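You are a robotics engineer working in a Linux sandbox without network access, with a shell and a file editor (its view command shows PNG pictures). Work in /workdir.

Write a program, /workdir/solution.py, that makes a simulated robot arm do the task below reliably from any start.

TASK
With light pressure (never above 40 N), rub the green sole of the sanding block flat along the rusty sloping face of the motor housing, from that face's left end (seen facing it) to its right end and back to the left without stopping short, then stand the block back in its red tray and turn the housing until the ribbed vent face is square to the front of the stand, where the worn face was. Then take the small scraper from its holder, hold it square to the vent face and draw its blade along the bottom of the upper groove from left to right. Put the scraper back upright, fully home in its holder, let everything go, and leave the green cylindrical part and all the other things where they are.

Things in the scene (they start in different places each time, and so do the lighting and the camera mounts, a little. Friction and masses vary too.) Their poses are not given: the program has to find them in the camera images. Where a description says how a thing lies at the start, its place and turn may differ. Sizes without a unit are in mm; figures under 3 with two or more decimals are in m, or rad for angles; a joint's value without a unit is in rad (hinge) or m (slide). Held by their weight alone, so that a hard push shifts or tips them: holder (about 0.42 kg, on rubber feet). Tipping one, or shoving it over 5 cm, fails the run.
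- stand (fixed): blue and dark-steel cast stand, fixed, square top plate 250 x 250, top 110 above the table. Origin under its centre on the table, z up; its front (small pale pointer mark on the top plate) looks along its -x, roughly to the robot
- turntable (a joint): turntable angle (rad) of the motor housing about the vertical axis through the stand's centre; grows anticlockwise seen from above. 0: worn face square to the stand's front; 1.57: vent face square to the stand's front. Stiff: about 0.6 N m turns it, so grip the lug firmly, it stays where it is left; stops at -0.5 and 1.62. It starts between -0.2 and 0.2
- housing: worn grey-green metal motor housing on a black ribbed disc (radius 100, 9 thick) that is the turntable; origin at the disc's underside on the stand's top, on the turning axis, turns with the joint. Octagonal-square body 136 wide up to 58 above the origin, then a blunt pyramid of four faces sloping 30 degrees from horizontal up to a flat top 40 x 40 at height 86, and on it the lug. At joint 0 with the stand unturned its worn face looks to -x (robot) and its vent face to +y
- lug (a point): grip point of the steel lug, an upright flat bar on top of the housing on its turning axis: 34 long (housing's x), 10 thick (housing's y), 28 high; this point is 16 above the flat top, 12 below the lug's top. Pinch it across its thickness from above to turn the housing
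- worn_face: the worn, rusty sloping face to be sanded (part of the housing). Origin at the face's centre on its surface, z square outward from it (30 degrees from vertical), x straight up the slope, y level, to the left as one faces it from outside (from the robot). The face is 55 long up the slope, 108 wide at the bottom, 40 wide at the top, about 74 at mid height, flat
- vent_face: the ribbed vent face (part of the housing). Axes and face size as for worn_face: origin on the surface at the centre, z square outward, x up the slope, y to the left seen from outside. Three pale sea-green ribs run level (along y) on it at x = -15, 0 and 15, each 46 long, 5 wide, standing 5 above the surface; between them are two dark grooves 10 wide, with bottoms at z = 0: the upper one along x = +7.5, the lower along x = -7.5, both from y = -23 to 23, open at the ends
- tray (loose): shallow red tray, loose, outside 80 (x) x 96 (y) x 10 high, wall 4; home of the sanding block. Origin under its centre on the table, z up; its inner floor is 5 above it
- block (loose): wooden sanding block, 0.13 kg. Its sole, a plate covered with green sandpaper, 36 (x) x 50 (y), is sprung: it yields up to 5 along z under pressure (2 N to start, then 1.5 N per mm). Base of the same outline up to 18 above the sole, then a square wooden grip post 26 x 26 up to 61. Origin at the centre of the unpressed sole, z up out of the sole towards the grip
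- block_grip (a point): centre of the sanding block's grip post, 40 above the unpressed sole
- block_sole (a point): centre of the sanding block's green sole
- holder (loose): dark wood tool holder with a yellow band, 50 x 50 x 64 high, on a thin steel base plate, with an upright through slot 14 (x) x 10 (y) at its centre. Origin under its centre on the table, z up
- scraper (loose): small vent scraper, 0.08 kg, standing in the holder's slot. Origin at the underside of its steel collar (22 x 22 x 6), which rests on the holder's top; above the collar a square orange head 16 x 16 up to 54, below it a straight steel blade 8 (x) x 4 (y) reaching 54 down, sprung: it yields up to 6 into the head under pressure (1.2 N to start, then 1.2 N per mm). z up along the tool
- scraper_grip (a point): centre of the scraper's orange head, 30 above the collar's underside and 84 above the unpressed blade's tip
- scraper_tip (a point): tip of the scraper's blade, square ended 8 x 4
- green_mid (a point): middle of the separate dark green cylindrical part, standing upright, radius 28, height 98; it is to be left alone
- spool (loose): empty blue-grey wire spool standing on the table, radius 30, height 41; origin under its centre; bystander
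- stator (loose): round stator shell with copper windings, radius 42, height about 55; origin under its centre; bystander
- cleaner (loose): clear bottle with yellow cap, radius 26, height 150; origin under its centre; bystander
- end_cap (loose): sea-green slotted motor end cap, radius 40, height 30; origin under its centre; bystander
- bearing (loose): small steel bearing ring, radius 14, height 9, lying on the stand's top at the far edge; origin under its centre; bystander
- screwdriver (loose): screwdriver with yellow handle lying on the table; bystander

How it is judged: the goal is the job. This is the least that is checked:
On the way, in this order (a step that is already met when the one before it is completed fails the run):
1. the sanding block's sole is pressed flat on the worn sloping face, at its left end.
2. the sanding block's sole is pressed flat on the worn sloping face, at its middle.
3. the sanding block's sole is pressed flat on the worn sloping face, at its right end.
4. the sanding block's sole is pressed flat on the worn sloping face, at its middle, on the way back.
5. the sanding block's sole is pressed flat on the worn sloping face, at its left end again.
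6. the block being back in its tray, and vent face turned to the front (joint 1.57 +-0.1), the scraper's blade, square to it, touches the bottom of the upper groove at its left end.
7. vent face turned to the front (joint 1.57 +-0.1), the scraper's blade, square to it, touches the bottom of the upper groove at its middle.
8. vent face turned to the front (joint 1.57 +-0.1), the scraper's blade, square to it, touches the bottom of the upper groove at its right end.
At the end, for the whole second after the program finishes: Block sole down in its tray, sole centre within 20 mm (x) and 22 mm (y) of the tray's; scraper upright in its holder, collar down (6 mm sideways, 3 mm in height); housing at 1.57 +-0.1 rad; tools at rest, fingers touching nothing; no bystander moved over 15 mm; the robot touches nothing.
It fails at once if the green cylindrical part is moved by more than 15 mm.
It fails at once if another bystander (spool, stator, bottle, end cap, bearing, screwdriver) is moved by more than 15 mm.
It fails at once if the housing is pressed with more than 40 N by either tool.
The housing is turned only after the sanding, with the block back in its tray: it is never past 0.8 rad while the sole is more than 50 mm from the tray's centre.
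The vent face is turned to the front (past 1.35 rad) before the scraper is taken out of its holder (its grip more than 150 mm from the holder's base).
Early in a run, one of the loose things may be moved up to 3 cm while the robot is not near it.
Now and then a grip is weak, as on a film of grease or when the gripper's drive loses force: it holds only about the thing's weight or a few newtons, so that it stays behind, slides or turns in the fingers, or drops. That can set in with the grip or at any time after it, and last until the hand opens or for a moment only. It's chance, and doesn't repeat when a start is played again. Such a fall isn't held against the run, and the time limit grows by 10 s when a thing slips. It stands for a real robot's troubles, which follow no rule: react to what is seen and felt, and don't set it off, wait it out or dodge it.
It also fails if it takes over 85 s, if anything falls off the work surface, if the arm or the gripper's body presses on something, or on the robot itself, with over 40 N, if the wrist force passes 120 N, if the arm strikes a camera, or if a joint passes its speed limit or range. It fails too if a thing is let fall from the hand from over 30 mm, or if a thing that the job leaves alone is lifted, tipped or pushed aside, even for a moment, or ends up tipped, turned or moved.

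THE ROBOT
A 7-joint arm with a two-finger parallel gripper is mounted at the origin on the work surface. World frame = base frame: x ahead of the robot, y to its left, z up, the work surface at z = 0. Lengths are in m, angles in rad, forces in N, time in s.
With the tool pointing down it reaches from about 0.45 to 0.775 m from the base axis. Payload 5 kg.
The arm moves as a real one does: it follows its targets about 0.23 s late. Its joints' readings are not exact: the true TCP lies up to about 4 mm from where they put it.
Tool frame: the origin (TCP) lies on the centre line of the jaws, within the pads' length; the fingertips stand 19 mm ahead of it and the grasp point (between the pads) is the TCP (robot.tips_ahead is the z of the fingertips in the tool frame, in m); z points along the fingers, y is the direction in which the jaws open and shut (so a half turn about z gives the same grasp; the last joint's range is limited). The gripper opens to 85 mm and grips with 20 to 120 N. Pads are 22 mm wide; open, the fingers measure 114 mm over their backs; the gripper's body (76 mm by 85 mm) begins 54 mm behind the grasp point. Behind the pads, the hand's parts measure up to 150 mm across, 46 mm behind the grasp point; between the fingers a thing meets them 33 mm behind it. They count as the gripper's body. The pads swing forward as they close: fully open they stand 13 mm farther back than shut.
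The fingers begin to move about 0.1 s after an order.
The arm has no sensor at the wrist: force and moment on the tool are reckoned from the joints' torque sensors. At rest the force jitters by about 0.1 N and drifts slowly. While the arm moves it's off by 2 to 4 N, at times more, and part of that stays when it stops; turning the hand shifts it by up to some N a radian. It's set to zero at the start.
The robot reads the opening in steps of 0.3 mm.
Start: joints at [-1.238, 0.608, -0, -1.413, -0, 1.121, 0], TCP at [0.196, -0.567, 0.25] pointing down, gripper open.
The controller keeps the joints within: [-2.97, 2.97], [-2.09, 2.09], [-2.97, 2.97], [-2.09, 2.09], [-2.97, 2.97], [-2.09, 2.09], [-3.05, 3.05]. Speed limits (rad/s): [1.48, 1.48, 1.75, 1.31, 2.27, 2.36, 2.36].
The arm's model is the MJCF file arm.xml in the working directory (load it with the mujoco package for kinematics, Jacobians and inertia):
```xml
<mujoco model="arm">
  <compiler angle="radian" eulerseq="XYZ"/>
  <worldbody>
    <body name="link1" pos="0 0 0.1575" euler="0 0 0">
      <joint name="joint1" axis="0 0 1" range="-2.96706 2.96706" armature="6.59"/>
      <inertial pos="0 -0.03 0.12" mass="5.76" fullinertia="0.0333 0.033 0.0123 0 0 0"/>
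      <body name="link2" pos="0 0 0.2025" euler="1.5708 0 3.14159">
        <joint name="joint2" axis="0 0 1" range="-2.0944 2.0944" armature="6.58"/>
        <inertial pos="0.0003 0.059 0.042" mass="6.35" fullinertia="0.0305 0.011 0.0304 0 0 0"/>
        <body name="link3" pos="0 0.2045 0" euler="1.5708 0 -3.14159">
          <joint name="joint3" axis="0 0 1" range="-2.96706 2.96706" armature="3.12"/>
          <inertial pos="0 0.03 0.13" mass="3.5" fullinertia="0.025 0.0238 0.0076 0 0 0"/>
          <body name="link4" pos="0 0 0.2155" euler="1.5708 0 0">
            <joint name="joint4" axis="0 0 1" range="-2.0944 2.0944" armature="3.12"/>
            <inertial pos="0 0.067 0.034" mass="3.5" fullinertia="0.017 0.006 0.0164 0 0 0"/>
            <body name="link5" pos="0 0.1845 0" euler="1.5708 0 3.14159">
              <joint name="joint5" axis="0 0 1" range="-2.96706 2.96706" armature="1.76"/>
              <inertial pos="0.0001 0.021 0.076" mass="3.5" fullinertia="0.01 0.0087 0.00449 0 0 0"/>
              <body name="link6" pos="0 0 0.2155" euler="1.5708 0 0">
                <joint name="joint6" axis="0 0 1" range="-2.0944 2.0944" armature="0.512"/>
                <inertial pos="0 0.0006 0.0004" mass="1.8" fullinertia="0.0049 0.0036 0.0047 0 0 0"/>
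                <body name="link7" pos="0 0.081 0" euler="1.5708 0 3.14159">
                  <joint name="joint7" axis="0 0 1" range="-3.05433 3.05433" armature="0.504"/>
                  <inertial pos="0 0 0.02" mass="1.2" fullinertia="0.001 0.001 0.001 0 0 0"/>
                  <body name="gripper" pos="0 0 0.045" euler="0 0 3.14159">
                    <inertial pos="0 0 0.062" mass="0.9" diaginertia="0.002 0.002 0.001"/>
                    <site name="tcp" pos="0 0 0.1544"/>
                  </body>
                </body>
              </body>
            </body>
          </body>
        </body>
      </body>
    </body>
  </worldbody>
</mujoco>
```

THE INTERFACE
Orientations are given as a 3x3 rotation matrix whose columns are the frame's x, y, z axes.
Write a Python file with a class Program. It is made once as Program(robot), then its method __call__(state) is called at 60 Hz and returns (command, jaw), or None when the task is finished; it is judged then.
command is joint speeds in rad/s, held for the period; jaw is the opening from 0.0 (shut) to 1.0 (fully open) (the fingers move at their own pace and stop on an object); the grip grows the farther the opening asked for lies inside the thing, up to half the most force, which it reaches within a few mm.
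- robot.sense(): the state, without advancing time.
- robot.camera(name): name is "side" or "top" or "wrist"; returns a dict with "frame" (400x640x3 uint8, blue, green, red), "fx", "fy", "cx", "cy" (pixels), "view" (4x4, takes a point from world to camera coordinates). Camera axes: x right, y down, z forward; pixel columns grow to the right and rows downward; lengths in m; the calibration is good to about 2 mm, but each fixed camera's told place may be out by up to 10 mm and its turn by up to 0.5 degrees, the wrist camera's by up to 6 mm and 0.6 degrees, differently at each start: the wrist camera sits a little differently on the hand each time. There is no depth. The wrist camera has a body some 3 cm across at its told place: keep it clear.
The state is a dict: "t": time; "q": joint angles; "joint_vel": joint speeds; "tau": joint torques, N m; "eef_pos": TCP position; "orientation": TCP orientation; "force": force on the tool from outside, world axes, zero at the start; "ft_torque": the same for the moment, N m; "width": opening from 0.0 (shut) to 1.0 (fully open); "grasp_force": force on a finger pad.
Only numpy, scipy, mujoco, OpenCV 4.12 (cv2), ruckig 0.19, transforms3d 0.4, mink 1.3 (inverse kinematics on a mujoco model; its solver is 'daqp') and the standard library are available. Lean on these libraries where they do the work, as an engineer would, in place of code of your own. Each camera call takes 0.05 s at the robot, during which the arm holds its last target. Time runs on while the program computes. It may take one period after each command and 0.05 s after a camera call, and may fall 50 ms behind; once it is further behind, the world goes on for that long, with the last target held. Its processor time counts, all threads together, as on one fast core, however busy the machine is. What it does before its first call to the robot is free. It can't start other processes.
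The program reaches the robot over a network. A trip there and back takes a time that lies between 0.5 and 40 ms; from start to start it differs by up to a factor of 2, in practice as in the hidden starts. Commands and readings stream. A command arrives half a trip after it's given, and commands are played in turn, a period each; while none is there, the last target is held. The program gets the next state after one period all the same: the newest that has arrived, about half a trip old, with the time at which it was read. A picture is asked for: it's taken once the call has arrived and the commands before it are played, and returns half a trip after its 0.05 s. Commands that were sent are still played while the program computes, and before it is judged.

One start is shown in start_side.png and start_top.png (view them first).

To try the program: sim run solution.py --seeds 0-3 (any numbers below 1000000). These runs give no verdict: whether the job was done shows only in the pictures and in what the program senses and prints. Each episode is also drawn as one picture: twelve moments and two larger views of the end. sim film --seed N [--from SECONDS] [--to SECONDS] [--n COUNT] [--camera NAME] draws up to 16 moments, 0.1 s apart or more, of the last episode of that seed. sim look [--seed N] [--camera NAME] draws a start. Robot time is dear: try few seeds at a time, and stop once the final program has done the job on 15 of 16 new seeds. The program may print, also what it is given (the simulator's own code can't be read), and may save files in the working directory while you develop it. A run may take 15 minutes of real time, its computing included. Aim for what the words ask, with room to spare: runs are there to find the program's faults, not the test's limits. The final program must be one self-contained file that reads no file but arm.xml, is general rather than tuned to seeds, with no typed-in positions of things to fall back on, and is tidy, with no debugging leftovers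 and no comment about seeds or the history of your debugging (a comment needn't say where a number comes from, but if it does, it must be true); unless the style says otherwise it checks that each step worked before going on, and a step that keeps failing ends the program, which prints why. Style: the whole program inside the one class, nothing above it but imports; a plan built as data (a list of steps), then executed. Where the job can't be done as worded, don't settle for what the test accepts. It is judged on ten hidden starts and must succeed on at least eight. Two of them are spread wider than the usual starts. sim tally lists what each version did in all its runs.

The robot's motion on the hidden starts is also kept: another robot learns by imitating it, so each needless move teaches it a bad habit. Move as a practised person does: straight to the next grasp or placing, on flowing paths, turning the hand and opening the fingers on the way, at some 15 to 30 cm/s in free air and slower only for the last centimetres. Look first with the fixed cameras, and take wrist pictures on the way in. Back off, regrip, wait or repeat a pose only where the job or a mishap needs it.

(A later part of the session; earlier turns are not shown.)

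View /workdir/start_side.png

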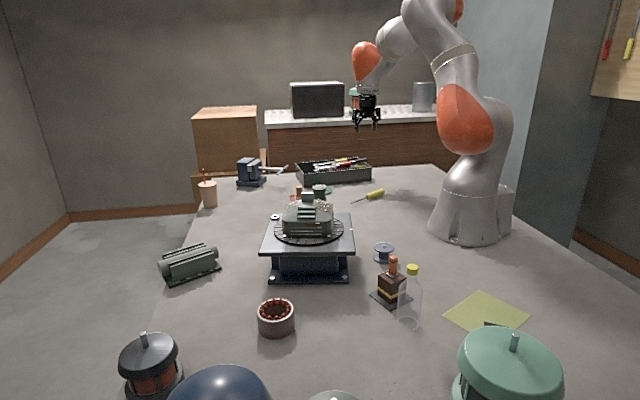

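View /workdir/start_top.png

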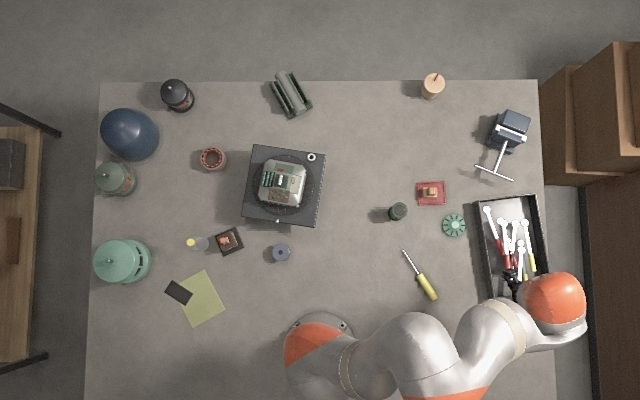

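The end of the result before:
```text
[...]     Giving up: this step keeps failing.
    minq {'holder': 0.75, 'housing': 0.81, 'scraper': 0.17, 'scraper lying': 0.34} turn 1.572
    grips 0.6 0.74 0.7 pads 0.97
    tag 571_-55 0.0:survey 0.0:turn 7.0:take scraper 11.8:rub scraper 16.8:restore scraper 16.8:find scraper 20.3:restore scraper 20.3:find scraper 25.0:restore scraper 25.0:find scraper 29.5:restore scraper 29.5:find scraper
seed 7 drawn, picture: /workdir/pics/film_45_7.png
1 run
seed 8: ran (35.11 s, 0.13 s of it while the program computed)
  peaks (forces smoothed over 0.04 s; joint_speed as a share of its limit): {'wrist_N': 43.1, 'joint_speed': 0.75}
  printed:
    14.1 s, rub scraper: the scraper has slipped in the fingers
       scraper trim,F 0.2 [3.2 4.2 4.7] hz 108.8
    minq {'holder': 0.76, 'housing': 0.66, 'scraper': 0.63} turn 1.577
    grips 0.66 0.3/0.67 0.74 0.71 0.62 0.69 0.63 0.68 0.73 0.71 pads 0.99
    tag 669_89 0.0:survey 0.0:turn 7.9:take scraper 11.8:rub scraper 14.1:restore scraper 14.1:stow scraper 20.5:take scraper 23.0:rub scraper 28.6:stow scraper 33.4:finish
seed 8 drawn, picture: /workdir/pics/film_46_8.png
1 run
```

```bash
cd /workdir && cp data/r_571_-55.pkl data/f_drop4.pkl; OMP_NUM_THREADS=1 python dev/show.py 571_-55 16 21;  OMP_NUM_THREADS=1 python dev/show.py 669_89 10 24
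```

View /workdir/pics/film_45_7.png

View /workdir/pics/b.png

View /workdir/pics/a.png

```text
 17.4 +0.00 find scraper  holder   q=0.83 [ 338.4 -269.7    0.4] -0.101 
 17.4 +0.00 find scraper  scraper  q=0.33 [ 345.  -272.9   94.4] -0.069 
 17.4 +0.00 find scraper  scraper lying q=0.50 [547.7 164.5  13. ] 0.601 
 18.6 +0.00 find scraper  holder   q=0.91 [ 340.  -267.8    0.8] -0.096 
 18.6 +0.00 find scraper  scraper  q=0.30 [ 345.4 -273.8   94.8] -0.251 
 18.6 +0.00 find scraper  scraper lying q=0.57 [534.  184.1  16.2] 0.201 
 18.6 +0.00 find scraper  scraper lying q=0.48 [592.8 179.6  12.7] 1.532 
 20.3 +0.00 find scraper  holder   q=0.77 [ 336.7 -275.7    0.4] -0.116 
 20.3 +0.00 find scraper  scraper  q=0.21 [ 343.3 -277.1   94.4] 0.011 
 20.3 +0.00 find scraper  scraper lying q=0.46 [543.7 164.3  13.8] 1.967 
 20.3 +0.00 find scraper  scraper lying q=0.44 [ 320.2 -279.3   17.2] -2.149 
 20.3 +0.00 find scraper  scraper lying q=0.64 [197.1 -29.6  12. ] 0.083 
 20.3 +0.00 find scraper  scraper lying q=0.42 [-560.6  673.8    5.4] -0.410 
 12.1 +0.09 rub scraper   scraper  q=1.00 [ 474.  -230.7  169. ] 0.249 [0.66, 0.0, 0.0, 0.8, 3.0, 15.0]
 13.6 +0.45 rub scraper   scraper  q=1.00 [564.3  24.8 283.8] -1.216 [0.3, 0.67, 1.0, -1.4, 19.7, 16.3]
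 15.3 +0.09 stow scraper  scraper  q=1.00 [546.3 -94.9 264.1] -2.486 [0.74, 0.0, 1.0, -1.4, 19.7, 16.3]
 15.3 +0.19 stow scraper  holder   q=0.76 [ 469.3 -233.1    0.6] 0.165 
 16.0 +0.08 stow scraper  scraper  q=1.00 [ 475.1 -226.7  231.7] -2.951 [0.71, 0.0, 1.0, -1.4, 19.7, 16.3]
 16.0 +0.13 stow scraper  holder   q=0.81 [ 470.6 -232.6    0.5] 0.163 
 20.2 +0.19 stow scraper  holder   q=0.88 [ 472.9 -232.8    0.6] 0.154 
 20.2 +0.26 stow scraper  scraper  q=0.63 [ 471.7 -235.5   94.6] -2.942 
 20.5 +0.17 take scraper  holder   q=0.76 [ 471.9 -232.     0.9] 0.166 
 20.5 +0.22 take scraper  scraper  q=0.82 [ 470.8 -235.2   94.8] -2.941 
 20.7 +0.10 take scraper  holder   q=0.77 [ 471.3 -231.5    0.7] 0.168 
 20.7 +0.17 take scraper  scraper  q=0.84 [ 470.6 -235.3   94.7] -2.962 
 23.3 +0.09 rub scraper   scraper  q=1.00 [ 470.8 -235.3  169.5] -2.962 [0.62, 0.0, 0.0, 0.8, 3.0, 15.0]
```

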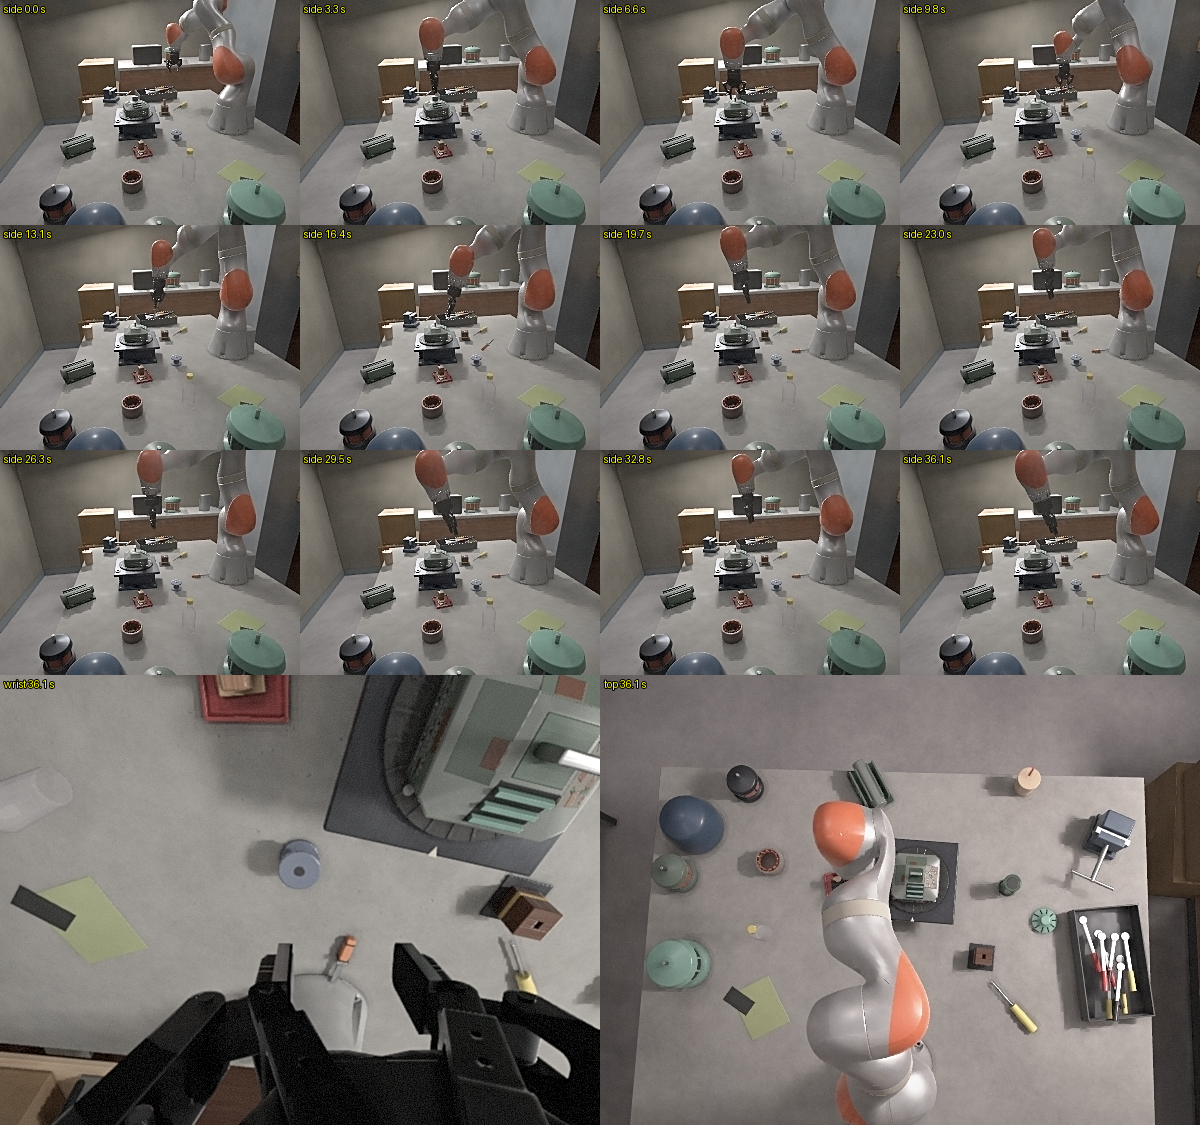

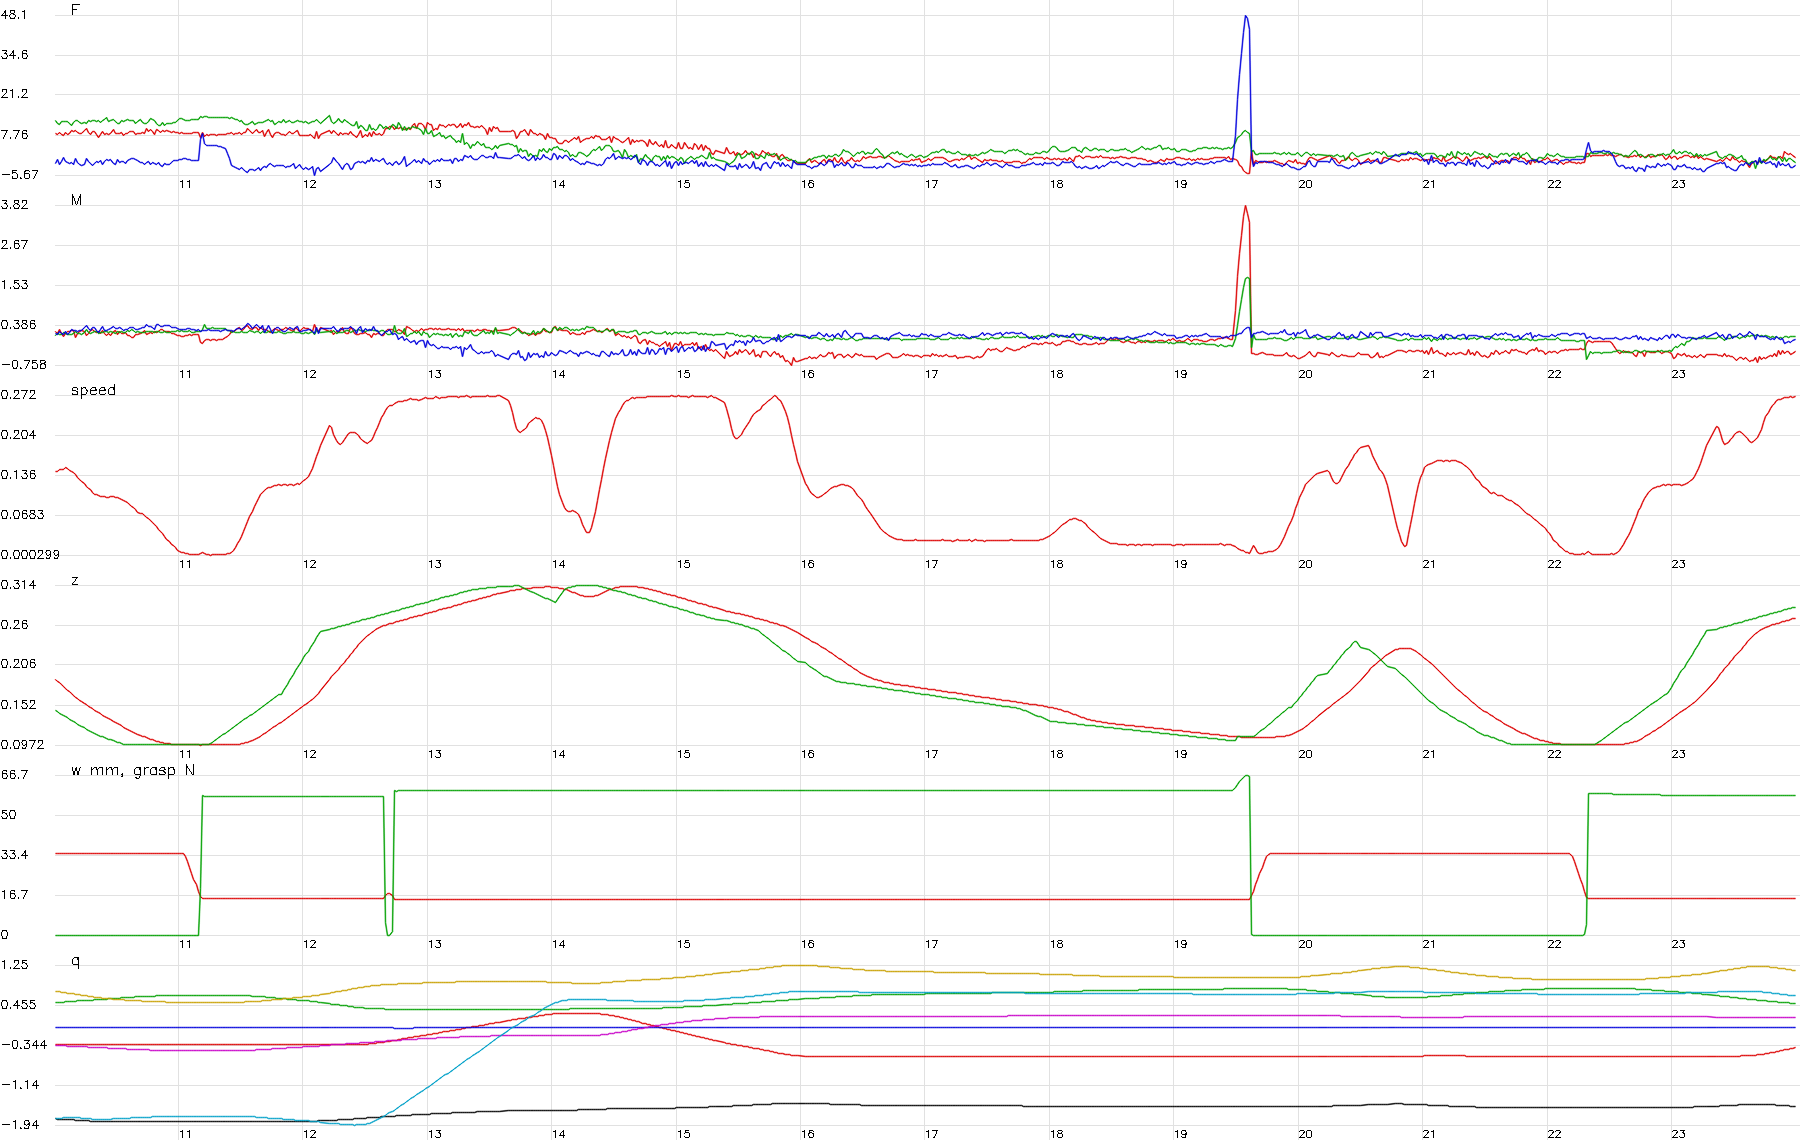

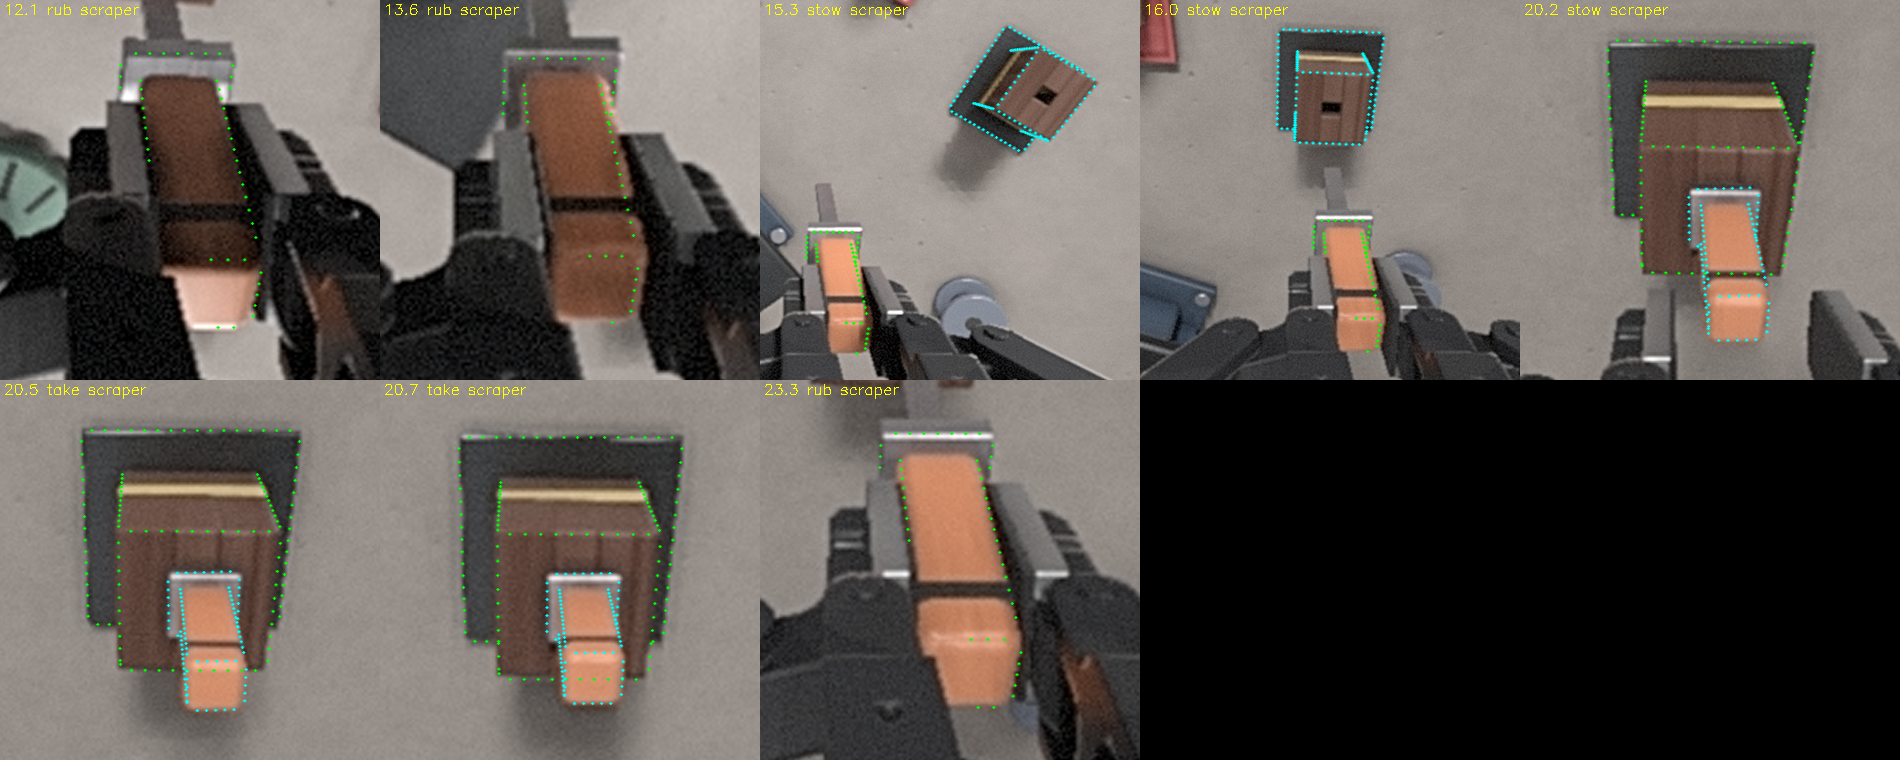

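```bash
cd /workdir && sed -i 's/(0.016, 0.014, 0.018) if self.slipped/(0.014, 0.014, 0.011) if self.slipped/' solution.py && cat dev/t4.py; head -c 900 dev/t12.py; echo; head -c 900 dev/t13.py; echo; OMP_NUM_THREADS=1 python dev/t4.py
```

```text
import sys,glob; sys.path.insert(0,'.')
from solution import *; import pickle
np.set_printoptions(precision=3,suppress=True,linewidth=170)
class R:
    def __init__(s,d): s.d=d
    def camera(s,n): return s.d[n]
class P(Program):
    def fit(s,pic,name,*a):
        r=yield from super().fit(pic,name,*a); s.q.append(f'{name[:2]}{r[1]:.2f}'); return r
    def spot(s,*a):
        r=super().spot(*a); s.q.append('[%s %.2f/%.2f]'%(a[1][:2],*s.DBG)); return r
ims=[];V=[]
files=sorted(glob.glob('data/p*.pkl'))[int(sys.argv[1]) if len(sys.argv)>1 else 0:][:24]
for f in files:
    d=pickle.load(open(f,'rb')); s=P(R(d)); s.q=[]; s.state=d['st']; t=time.process_time()
    try: s.complete(s.survey())
    except Exception as e: print(f,'FAIL',repr(e),s.q); continue
    v=(np.linalg.inv(s.mount[0])@s.mount[1])[:3,3]*1000; V.append(v)
    print(f[-7:-4],round(time.process_time()-t,2),*s.q,end=' ')
    s.lead=s.steering(s.hand()); g=[s.choose_grasp('block')]; s.at['housing']=s.at['stand']@s.spun(1.57); s.lead[5]=1.57; g.append(s.choose_grasp('scraper'))
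    print('      ',[(round(np.degrees(np.arcsin(-a[0,2]))),round(s.yaw(b)/1.57),float(round(s.awkwardness(s.at[n]@np.linalg.inv(a@b),n),1))) for (a,b),n in zip(g,s.tools)])
    pic=d['top']; im=cv2.resize(pic['frame'],None,fx=1.5,fy=1.5)
    for n in ('stand','tray','holder'):
        for p in s.project(pic,s.apply(s.at[n],s.shapes[n].points)): cv2.circle(im,tuple(((p+.5)*1.5).astype(int).tolist()),0,(0,255,0))
    for xy,r,h in s.posts: cv2.circle(im,tuple((s.project(pic,np.r_[xy,h])*1.5).astype(int).tolist()),10,(255,0,255) if h<.1 else (255,0,0))
    ims.append(im[130:450,240:720])
print(np.mean(V,0))
while len(ims)%4: ims.append(ims[0]*0)
cv2.imwrite('pics/a.png',np.vstack([np.hstack(ims[i:i+4]) for i in range(0,len(ims),4)]))
import sys,glob; sys.path[:0]=['.','dev']
from solution import *; import pickle
np.set_printoptions(precision=2,suppress=True,linewidth=200,sign=' ')
s=Program(None); rows=[]
def rb(hx,z0,z1,r): return np.vstack([s.box(hx,0,z0+r,z1-r),s.box(hx-r,0,z0,z1),s.box(hx-.3*r,0,z0+.3*r,z1-.3*r)])
SOL={'block':np.vstack([s.rect(17.8,0,-28.4),rb(13,-20,21,3)]),'scraper':np.vstack([s.rect(7.3,0,-24),rb(8,-20,24,2)])}
for name in ('block','scraper'):
 for fn in ['data/g_1.pkl']+sorted(glob.glob('data/r_*.pkl')):
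  D=pickle.load(open(fn,'rb')); out=[]
  f=D['pics'][0]['frame'].astype(float); white=np.median(np.log(f[:230:4,::4]+10).reshape(-1,3),0)
  for p in D['pics']:
    n,g,q=p['grip']
    if n!=name or p['step']=='seated' or p['t']>70: continue
    uv=s.project(p,s.apply(p['hand']@g,SOL[name])); v0,v1=uv[:,1].min(),uv[:,1].max()
    ax=s.project(p,s.apply(p['hand']@g,np.array([[.008,0,-.024],[0,
import sys,glob; sys.path[:0]=['.','dev']
from solution import *; import pickle
s=Program(None); cols={}
for name in ('block','scraper'):
  R=[]
  for fn in sorted(glob.glob('data/r_*.pkl'))+['data/g_1.pkl']:
    if '612_-6' in fn: continue
    D=pickle.load(open(fn,'rb')); G={}
    for pic in D['pics']:
        n,g,q=pic['grip']
        if n!=name or pic['step']=='seated' or ('627_-4' in fn and 8<pic['t']<15): continue
        if 'r_' in fn: g=G.setdefault(sum(a[0]<pic['t'] and a[1][:4]=='take' for a in D['notes']),g)
        s.held,s.quarter=n,q; points,layers,w=s.grip_marks(); low,high=np.array([270,40]),np.array([470,390])
        maps=s.complete(s.evidence(pic,s.shapes[n],low,high))
        warmth = s.tints(pic)[low[1]:high[1], low[0]:high[0], :2].sum(axis=2)
        change = cv2.Sobel(cv2.GaussianBlur(warmth, (0, 0), 2.5, sigmaY=1.2), -1, 0, 1, scale=1 / 8); change = change * np.ab
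p00 0.78 pa0.95 [st 0.49/0.13] [tr 0.39/0.13] [st 0.80/0.18] [ho 0.80/0.08] [gr 0.68/0.31] [bo 0.31/0.05] st0.99 tr0.62 ho0.89        [(15, 0, 0.0), (15, -1, 0.0)]
p01 0.63 pa0.97 [st 0.46/0.17] [tr 0.37/0.15] [st 0.85/0.18] [ho 0.67/0.05] [gr 0.70/0.33] [bo 0.26/0.09] st0.83 tr0.57 ho0.91        [(15, 0, 0.0), (15, -1, 0.0)]
p02 0.62 pa0.97 [st 0.50/0.19] [tr 0.35/0.15] [st 0.85/0.25] [ho 0.72/0.13] [gr 0.65/0.34] [bo 0.27/0.04] st0.95 tr0.62 ho0.93        [(15, 0, 1.7), (15, -1, 0.0)]
p03 0.72 pa0.99 [st 0.31/0.25] [tr 0.21/0.14] [st 0.78/0.16] [ho 0.73/0.13] [gr 0.75/0.25] [bo 0.28/0.05] st0.92 tr0.67 ho0.84        [(15, 0, 0.0), (15, -1, 0.0)]
p04 0.58 pa0.97 [st 0.54/0.14] [tr 0.29/0.08] [st 0.63/0.17] [ho 0.75/0.26] [gr 0.74/0.37] [bo 0.28/0.03] st0.98 tr0.58 ho0.87        [(15, 0, 0.0), (15, -1, 0.0)]
p05 0.58 pa0.97 [st 0.20/0.15] [tr 0.30/0.09] [st 0.68/0.13] [ho 0.60/0.05] [gr 0.67/0.28] [bo 0.27/0.03] st0.96 tr0.62 ho0.87        [(15, 0, 0.0), (22, -1, 19.6)]
p06 0.61 pa0.99 [st 0.44/0.17] [tr 0.35/0.11] [st 0.79/0.20] [ho 0.70/0.08] [gr 0.79/0.25] [bo 0.28/0.08] st1.00 tr0.46 ho0.88        [(15, 0, 1.1), (15, 1, 0.0)]
p07 0.62 pa0.96 [st 0.51/0.16] [tr 0.33/0.14] [st 0.81/0.24] [ho 0.76/0.14] [gr 0.72/0.36] [bo 0.32/0.05] st0.99 tr0.49 ho0.89        [(15, 0, 0.0), (15, 1, 0.0)]
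p08 0.56 pa0.99 [st 0.33/0.16] [tr 0.29/0.10] [st 0.69/0.19] [ho 0.82/0.14] [gr 0.80/0.22] [bo 0.30/0.06] st0.95 tr0.69 ho0.90        [(15, 0, 0.0), (15, -1, 0.0)]
p09 0.74 pa0.97 [st 0.39/0.14] [tr 0.30/0.14] [st 0.81/0.19] [ho 0.78/0.12] [gr 0.60/0.39] [bo 0.26/0.04] st0.95 tr0.64 ho0.89        [(22, 0, 0.0), (22, 1, 0.0)]
p10 0.58 pa0.97 [st 0.44/0.14] [tr 0.36/0.11] [st 0.78/0.24] [ho 0.73/0.10] [gr 0.65/0.32] [bo 0.29/0.04] st0.88 tr0.64 ho0.80        [(15, 0, 0.0), (15, -1, 0.0)]
p11 0.61 pa0.94 [st 0.38/0.15] [tr 0.33/0.16] [st 0.81/0.33] [ho 0.76/0.22] [gr 0.71/0.22] [bo 0.27/0.05] st0.93 tr0.64 ho0.89        [(15, 0, 0.0), (15, -1, 0.0)]
p12 0.67 pa0.94 [st 0.35/0.20] [tr 0.34/0.13] [st 0.83/0.19] [ho 0.79/0.24] [gr 0.73/0.25] [bo 0.29/0.04] st0.96 tr0.61 ho0.77        [(15, 0, 1.9), (15, -1, 0.0)]
p13 0.68 pa0.97 [st 0.48/0.14] [tr 0.26/0.13] [st 0.79/0.18] [ho 0.73/0.06] [gr 0.59/0.40] [bo 0.28/0.05] st0.99 tr0.67 ho0.90        [(15, 0, 0.0), (15, -1, 1.6)]
p14 0.67 pa0.86 [st 0.41/0.15] [tr 0.39/0.09] [st 0.71/0.19] [ho 0.60/0.15] [gr 0.77/0.35] [bo 0.27/0.04] st0.80 tr0.58 ho0.88        [(15, 0, 0.0), (15, -1, 0.0)]
p15 0.67 pa0.97 [st 0.35/0.13] [tr 0.35/0.10] [st 0.73/0.18] [ho 0.80/0.09] [gr 0.57/0.37] [bo 0.27/0.03] st0.97 tr0.60 ho0.85        [(15, 0, 0.0), (15, -1, 7.6)]
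p16 0.64 pa0.96 [st 0.45/0.17] [tr 0.33/0.07] [st 0.59/0.14] [ho 0.42/0.12] [gr 0.79/0.32] [bo 0.30/0.16] st1.00 tr0.60 ho0.82        [(15, 0, 0.0), (15, -1, 0.0)]
p17 0.8 pa0.99 [st 0.51/0.16] [tr 0.35/0.16] [st 0.82/0.26] [ho 0.76/0.06] [gr 0.62/0.36] [bo 0.28/0.04] st0.96 tr0.46 ho0.90        [(15, 0, 0.0), (15, 1, 0.0)]
p18 0.61 pa0.99 [st 0.45/0.17] [tr 0.33/0.11] [st 0.76/0.26] [ho 0.72/0.07] [gr 0.68/0.28] [bo 0.05/0.04] st0.99 tr0.61 ho0.90        [(15, 0, 0.0), (15, 1, 0.0)]
p19 0.61 pa0.97 [st 0.47/0.21] [tr 0.36/0.10] [st 0.73/0.22] [ho 0.79/0.08] [gr 0.75/0.37] [bo 0.23/0.04] st0.95 tr0.59 ho0.85        [(15, 0, 8.1), (15, -1, 0.0)]
p20 0.73 pa0.97 [st 0.47/0.12] [tr 0.39/0.06] [st 0.53/0.17] [ho 0.72/0.08] [gr 0.67/0.39] [bo 0.24/0.07] st0.79 tr0.57 ho0.84        [(15, 0, 0.8), (15, -1, 0.0)]
p21 0.72 pa0.97 [st 0.51/0.17] [tr 0.37/0.12] [st 0.78/0.11] [ho 0.28/0.15] [gr 0.72/0.30] [bo 0.28/0.06] st0.94 tr0.64 ho0.84        [(15, 0, 0.0), (15, -1, 0.0)]
p22 0.71 pa0.99 [st 0.41/0.14] [tr 0.27/0.15] [st 0.79/0.16] [ho 0.72/0.10] [gr 0.75/0.31] [bo 0.29/0.05] st0.90 tr0.61 ho0.88        [(15, 0, 0.0), (15, -1, 0.0)]
p23 0.73 pa0.99 [st 0.50/0.16] [tr 0.34/0.15] [st 0.82/0.20] [ho 0.80/0.17] [gr 0.70/0.30] [bo 0.28/0.04] st0.96 tr0.58 ho0.75        [(15, 0, 0.0), (15, -1, 0.1)]
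[-0.833 -0.176  0.225]
```

View /workdir/pics/a.png

```bash
cd /workdir && cat > dev/t14.py <<'E'
import sys,glob; sys.path.insert(0,'.')
from solution import *; import pickle
np.set_printoptions(precision=2,suppress=True,linewidth=170,sign=' ')
class R:
    def __init__(s,d): s.d=d
    def camera(s,n): return s.d[n]
out=[]
for f in sorted(glob.glob('data/p*.pkl')):
    d=pickle.load(open(f,'rb')); s=Program(R(d)); s.state=d['st']; s.complete(s.survey())
    v=lambda n:np.r_[s.at[n][:2,3],s.yaw(s.at[n])]
    print(f[-7:-4],v('stand'),v('tray'),v('holder'),*[p[0] for p in s.posts]); out.append((s.at,s.posts))
pickle.dump(out,open('data/lay.pkl','wb'))
E
OMP_NUM_THREADS=1 python dev/t14.py
```

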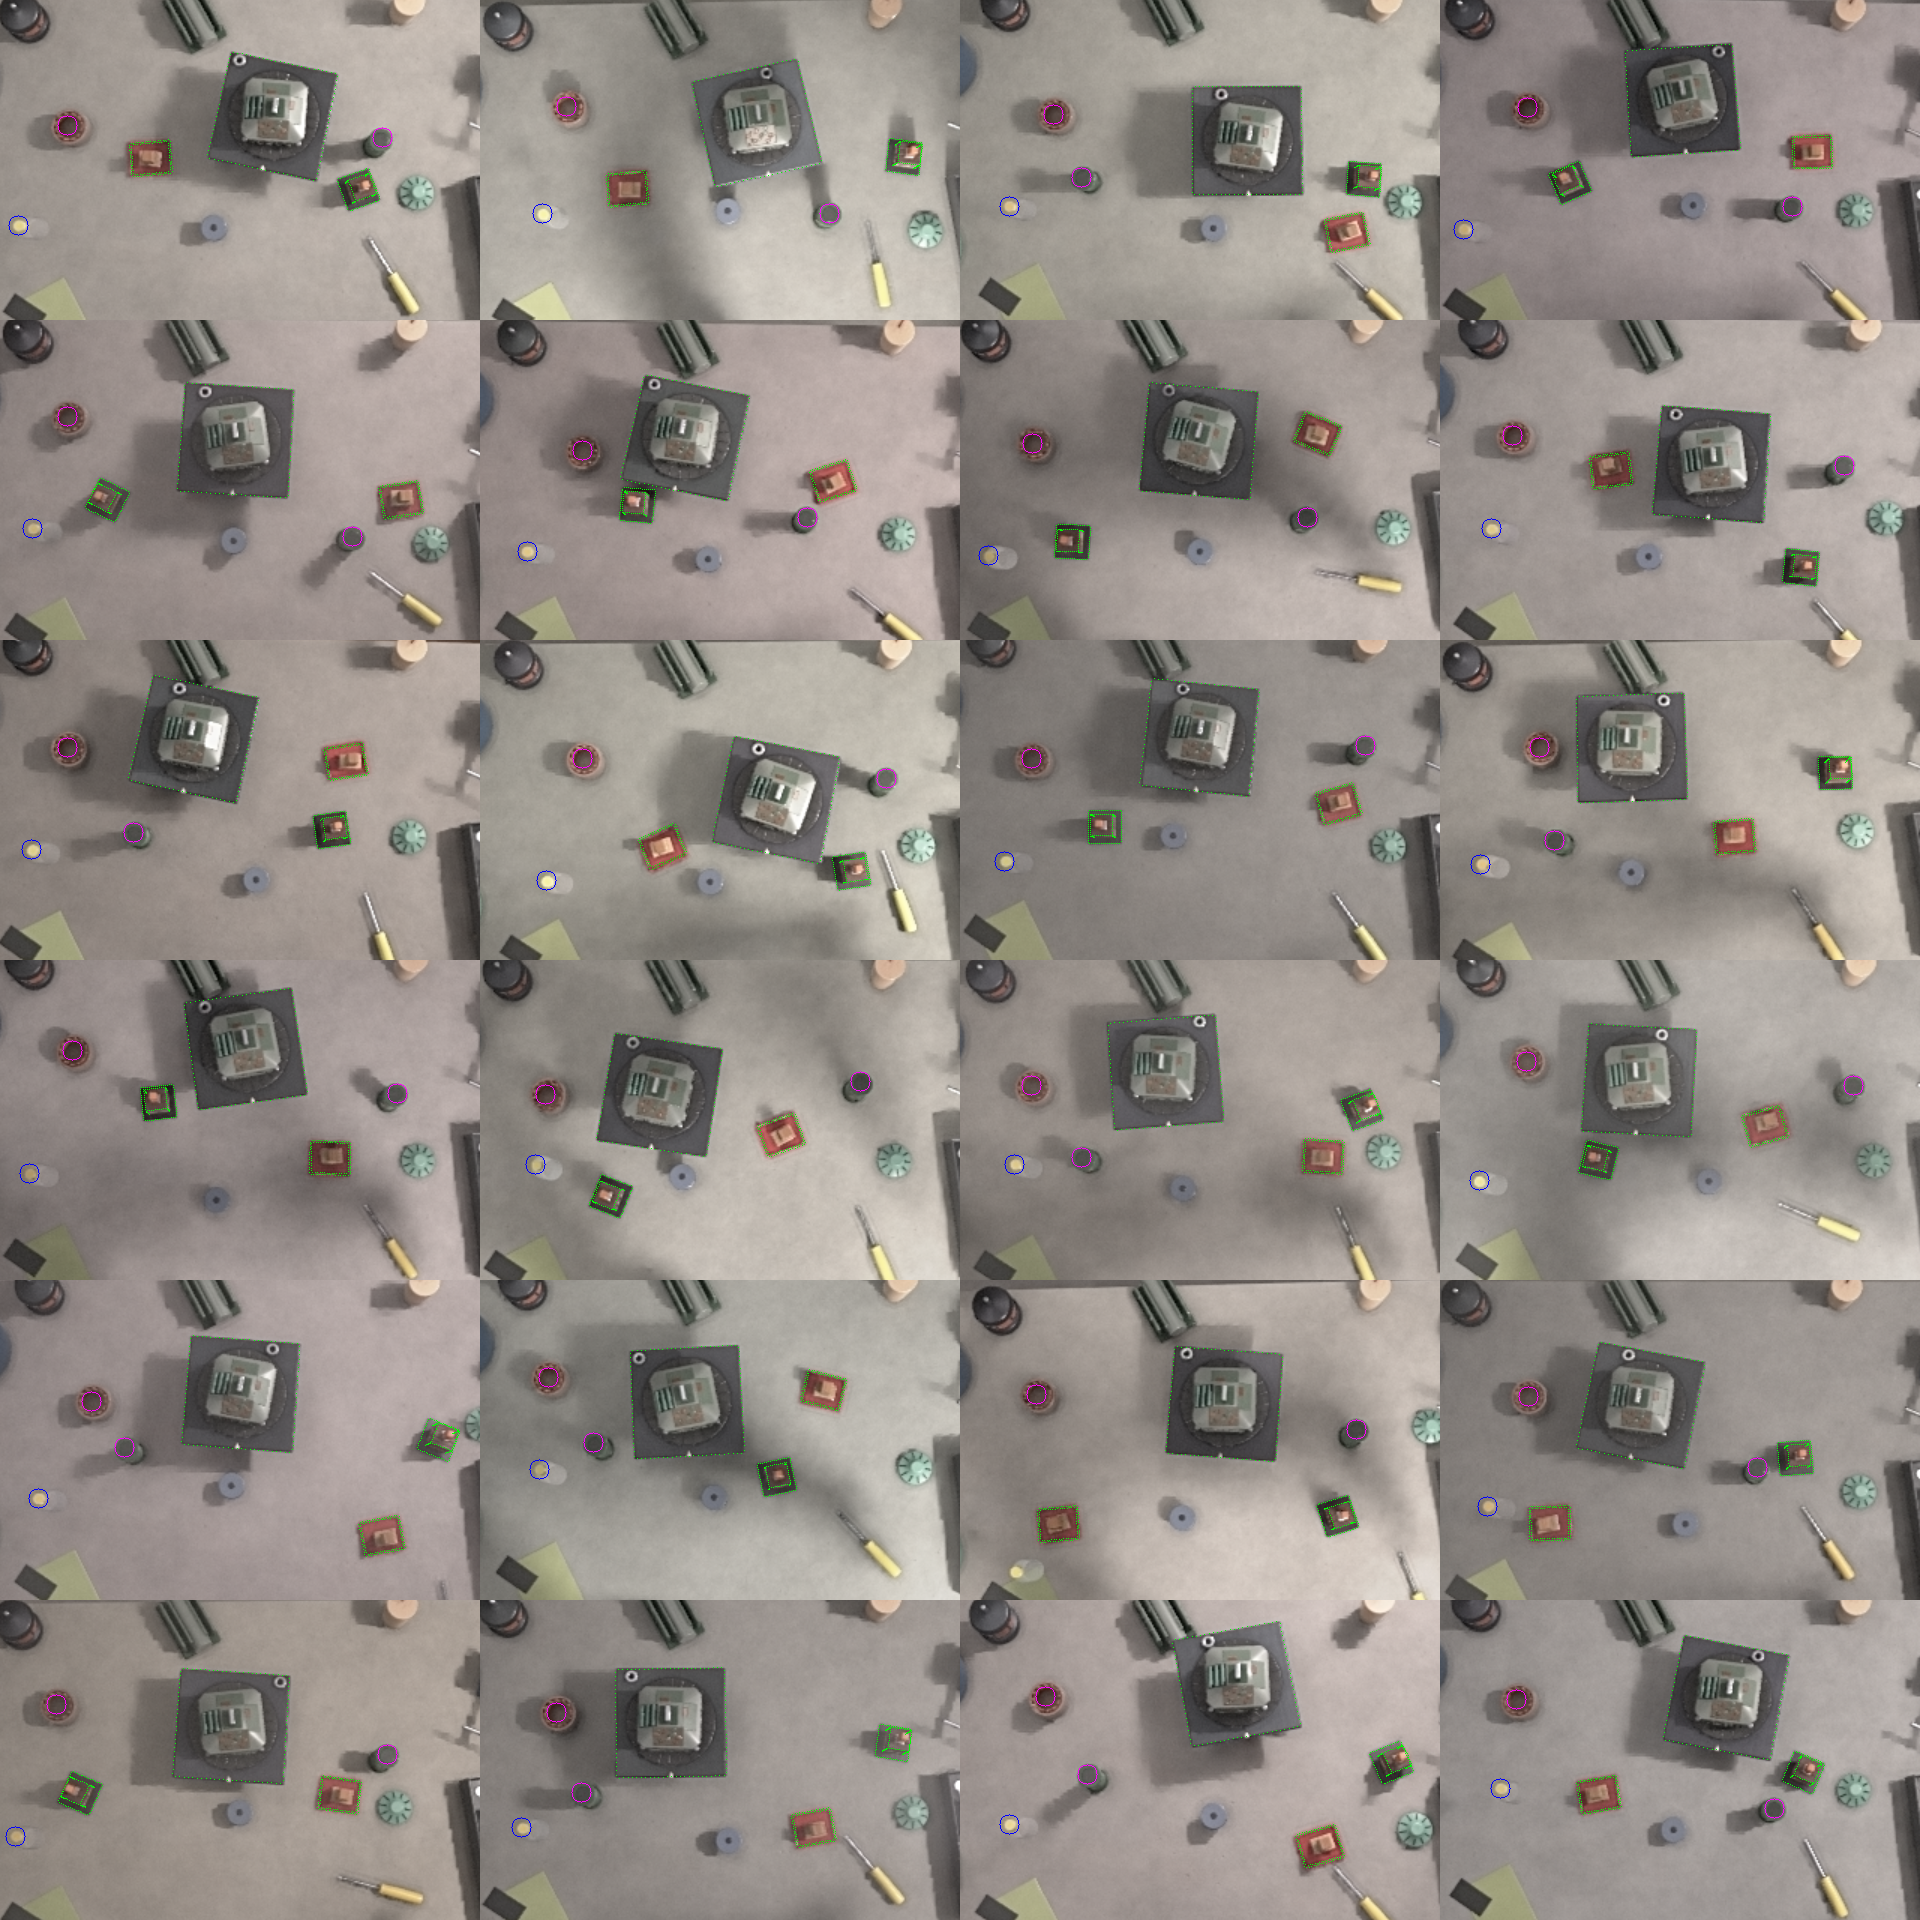

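```text
p00 [ 0.64 -0.08 -0.22] [ 0.56  0.2   0.08] [ 0.48 -0.29  0.33] [ 0.58 -0.33] [ 0.39  0.47] [ 0.62  0.39]
p01 [ 0.61 -0.07  0.2 ] [ 0.48  0.24  0.07] [ 0.54 -0.42 -0.16] [ 0.4  -0.23] [ 0.41  0.4 ] [ 0.67  0.37]
p02 [ 0.56 -0.09  0.02] [ 0.36 -0.34  0.22] [ 0.49 -0.38 -0.07] [ 0.47  0.28] [ 0.4   0.43] [ 0.62  0.36]
p03 [ 0.68 -0.01  0.08] [ 0.58 -0.32  0.03] [ 0.5   0.26  0.44] [ 0.44 -0.26] [ 0.38  0.46] [ 0.67  0.35]
p04 [ 0.63 -0.   -0.05] [ 0.51 -0.4   0.16] [ 0.5   0.3  -0.44] [ 0.41 -0.27] [ 0.42  0.43] [ 0.68  0.39]
p05 [ 0.63  0.09 -0.2 ] [ 0.55 -0.26  0.31] [ 0.48  0.21 -0.07] [ 0.45 -0.19] [ 0.36  0.43] [ 0.6   0.34]
p06 [ 0.61 -0.01 -0.1 ] [ 0.64 -0.29 -0.42] [ 0.4   0.3  -0.06] [ 0.43 -0.25] [ 0.36  0.45] [ 0.62  0.38]
p07 [ 0.57 -0.06 -0.05] [ 0.56  0.18  0.16] [ 0.35 -0.27 -0.08] [ 0.58 -0.35] [ 0.41  0.42] [ 0.63  0.41]
p08 [ 0.67  0.09 -0.19] [ 0.64 -0.27  0.17] [ 0.48 -0.24  0.16] [ 0.45  0.22] [ 0.41  0.43] [ 0.65  0.39]
p09 [ 0.52 -0.11 -0.21] [ 0.43  0.15  0.41] [ 0.36 -0.3   0.14] [ 0.57 -0.37] [ 0.34  0.39] [ 0.63  0.34]
p10 [ 0.65 -0.   -0.08] [ 0.52 -0.34  0.3 ] [ 0.45  0.22  0.03] [ 0.64 -0.38] [ 0.36  0.41] [ 0.6   0.39]
p11 [ 0.67  0.11  0.01] [ 0.47 -0.13  0.05] [ 0.62 -0.38 -0.  ] [ 0.46  0.28] [ 0.41  0.44] [ 0.69  0.33]
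p12 [ 0.67 -0.01  0.17] [ 0.44 -0.22 -0.01] [ 0.56  0.2   0.14] [ 0.58 -0.36] [ 0.38  0.45] [ 0.67  0.39]
p13 [ 0.59  0.13 -0.14] [ 0.51 -0.15  0.34] [ 0.37  0.26 -0.37] [ 0.62 -0.32] [ 0.43  0.4 ] [ 0.6  0.4]
p14 [ 0.65  0.09  0.07] [ 0.46 -0.28 -0.07] [ 0.57 -0.38  0.34] [ 0.45  0.28] [ 0.44  0.41] [ 0.63  0.4 ]
p15 [ 0.61  0.11 -0.04] [ 0.52 -0.18  0.29] [ 0.43  0.22 -0.22] [ 0.6  -0.38] [ 0.37  0.46] [ 0.66  0.39]
p16 [ 0.62  0.03 -0.06] [ 0.3  -0.31  0.2 ] [ 0.53 -0.44 -0.36] [ 0.49  0.28] [ 0.37  0.46] [ 0.6   0.37]
p17 [ 0.6   0.1   0.08] [ 0.65 -0.22 -0.23] [ 0.44 -0.11  0.23] [ 0.5   0.31] [ 0.43  0.41] [ 0.66  0.43]
p18 [ 0.62 -0.06 -0.1 ] [ 0.36  0.34  0.06] [ 0.37 -0.32  0.28] [ 0.56 -0.35] [ 0.22 -0.61] [ 0.66  0.39]
p19 [ 0.63  0.09 -0.19] [ 0.36  0.31  0.03] [ 0.52 -0.27  0.08] [ 0.48 -0.18] [ 0.39  0.41] [ 0.65  0.35]
p20 [ 0.63  0.01 -0.08] [ 0.48 -0.24 -0.15] [ 0.5   0.37 -0.42] [ 0.56 -0.34] [ 0.39  0.48] [ 0.7   0.42]
p21 [ 0.6   0.09  0.02] [ 0.37 -0.25  0.18] [ 0.57 -0.45 -0.16] [ 0.44  0.28] [ 0.36  0.4 ] [ 0.63  0.35]
p22 [ 0.7  -0.07  0.17] [ 0.34 -0.26  0.25] [ 0.53 -0.44  0.36] [ 0.5   0.26] [ 0.39  0.42] [ 0.69  0.37]
p23 [ 0.66 -0.11 -0.18] [ 0.44  0.19  0.18] [ 0.5  -0.3  -0.39] [ 0.41 -0.22] [ 0.44  0.39] [ 0.66  0.38]
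```

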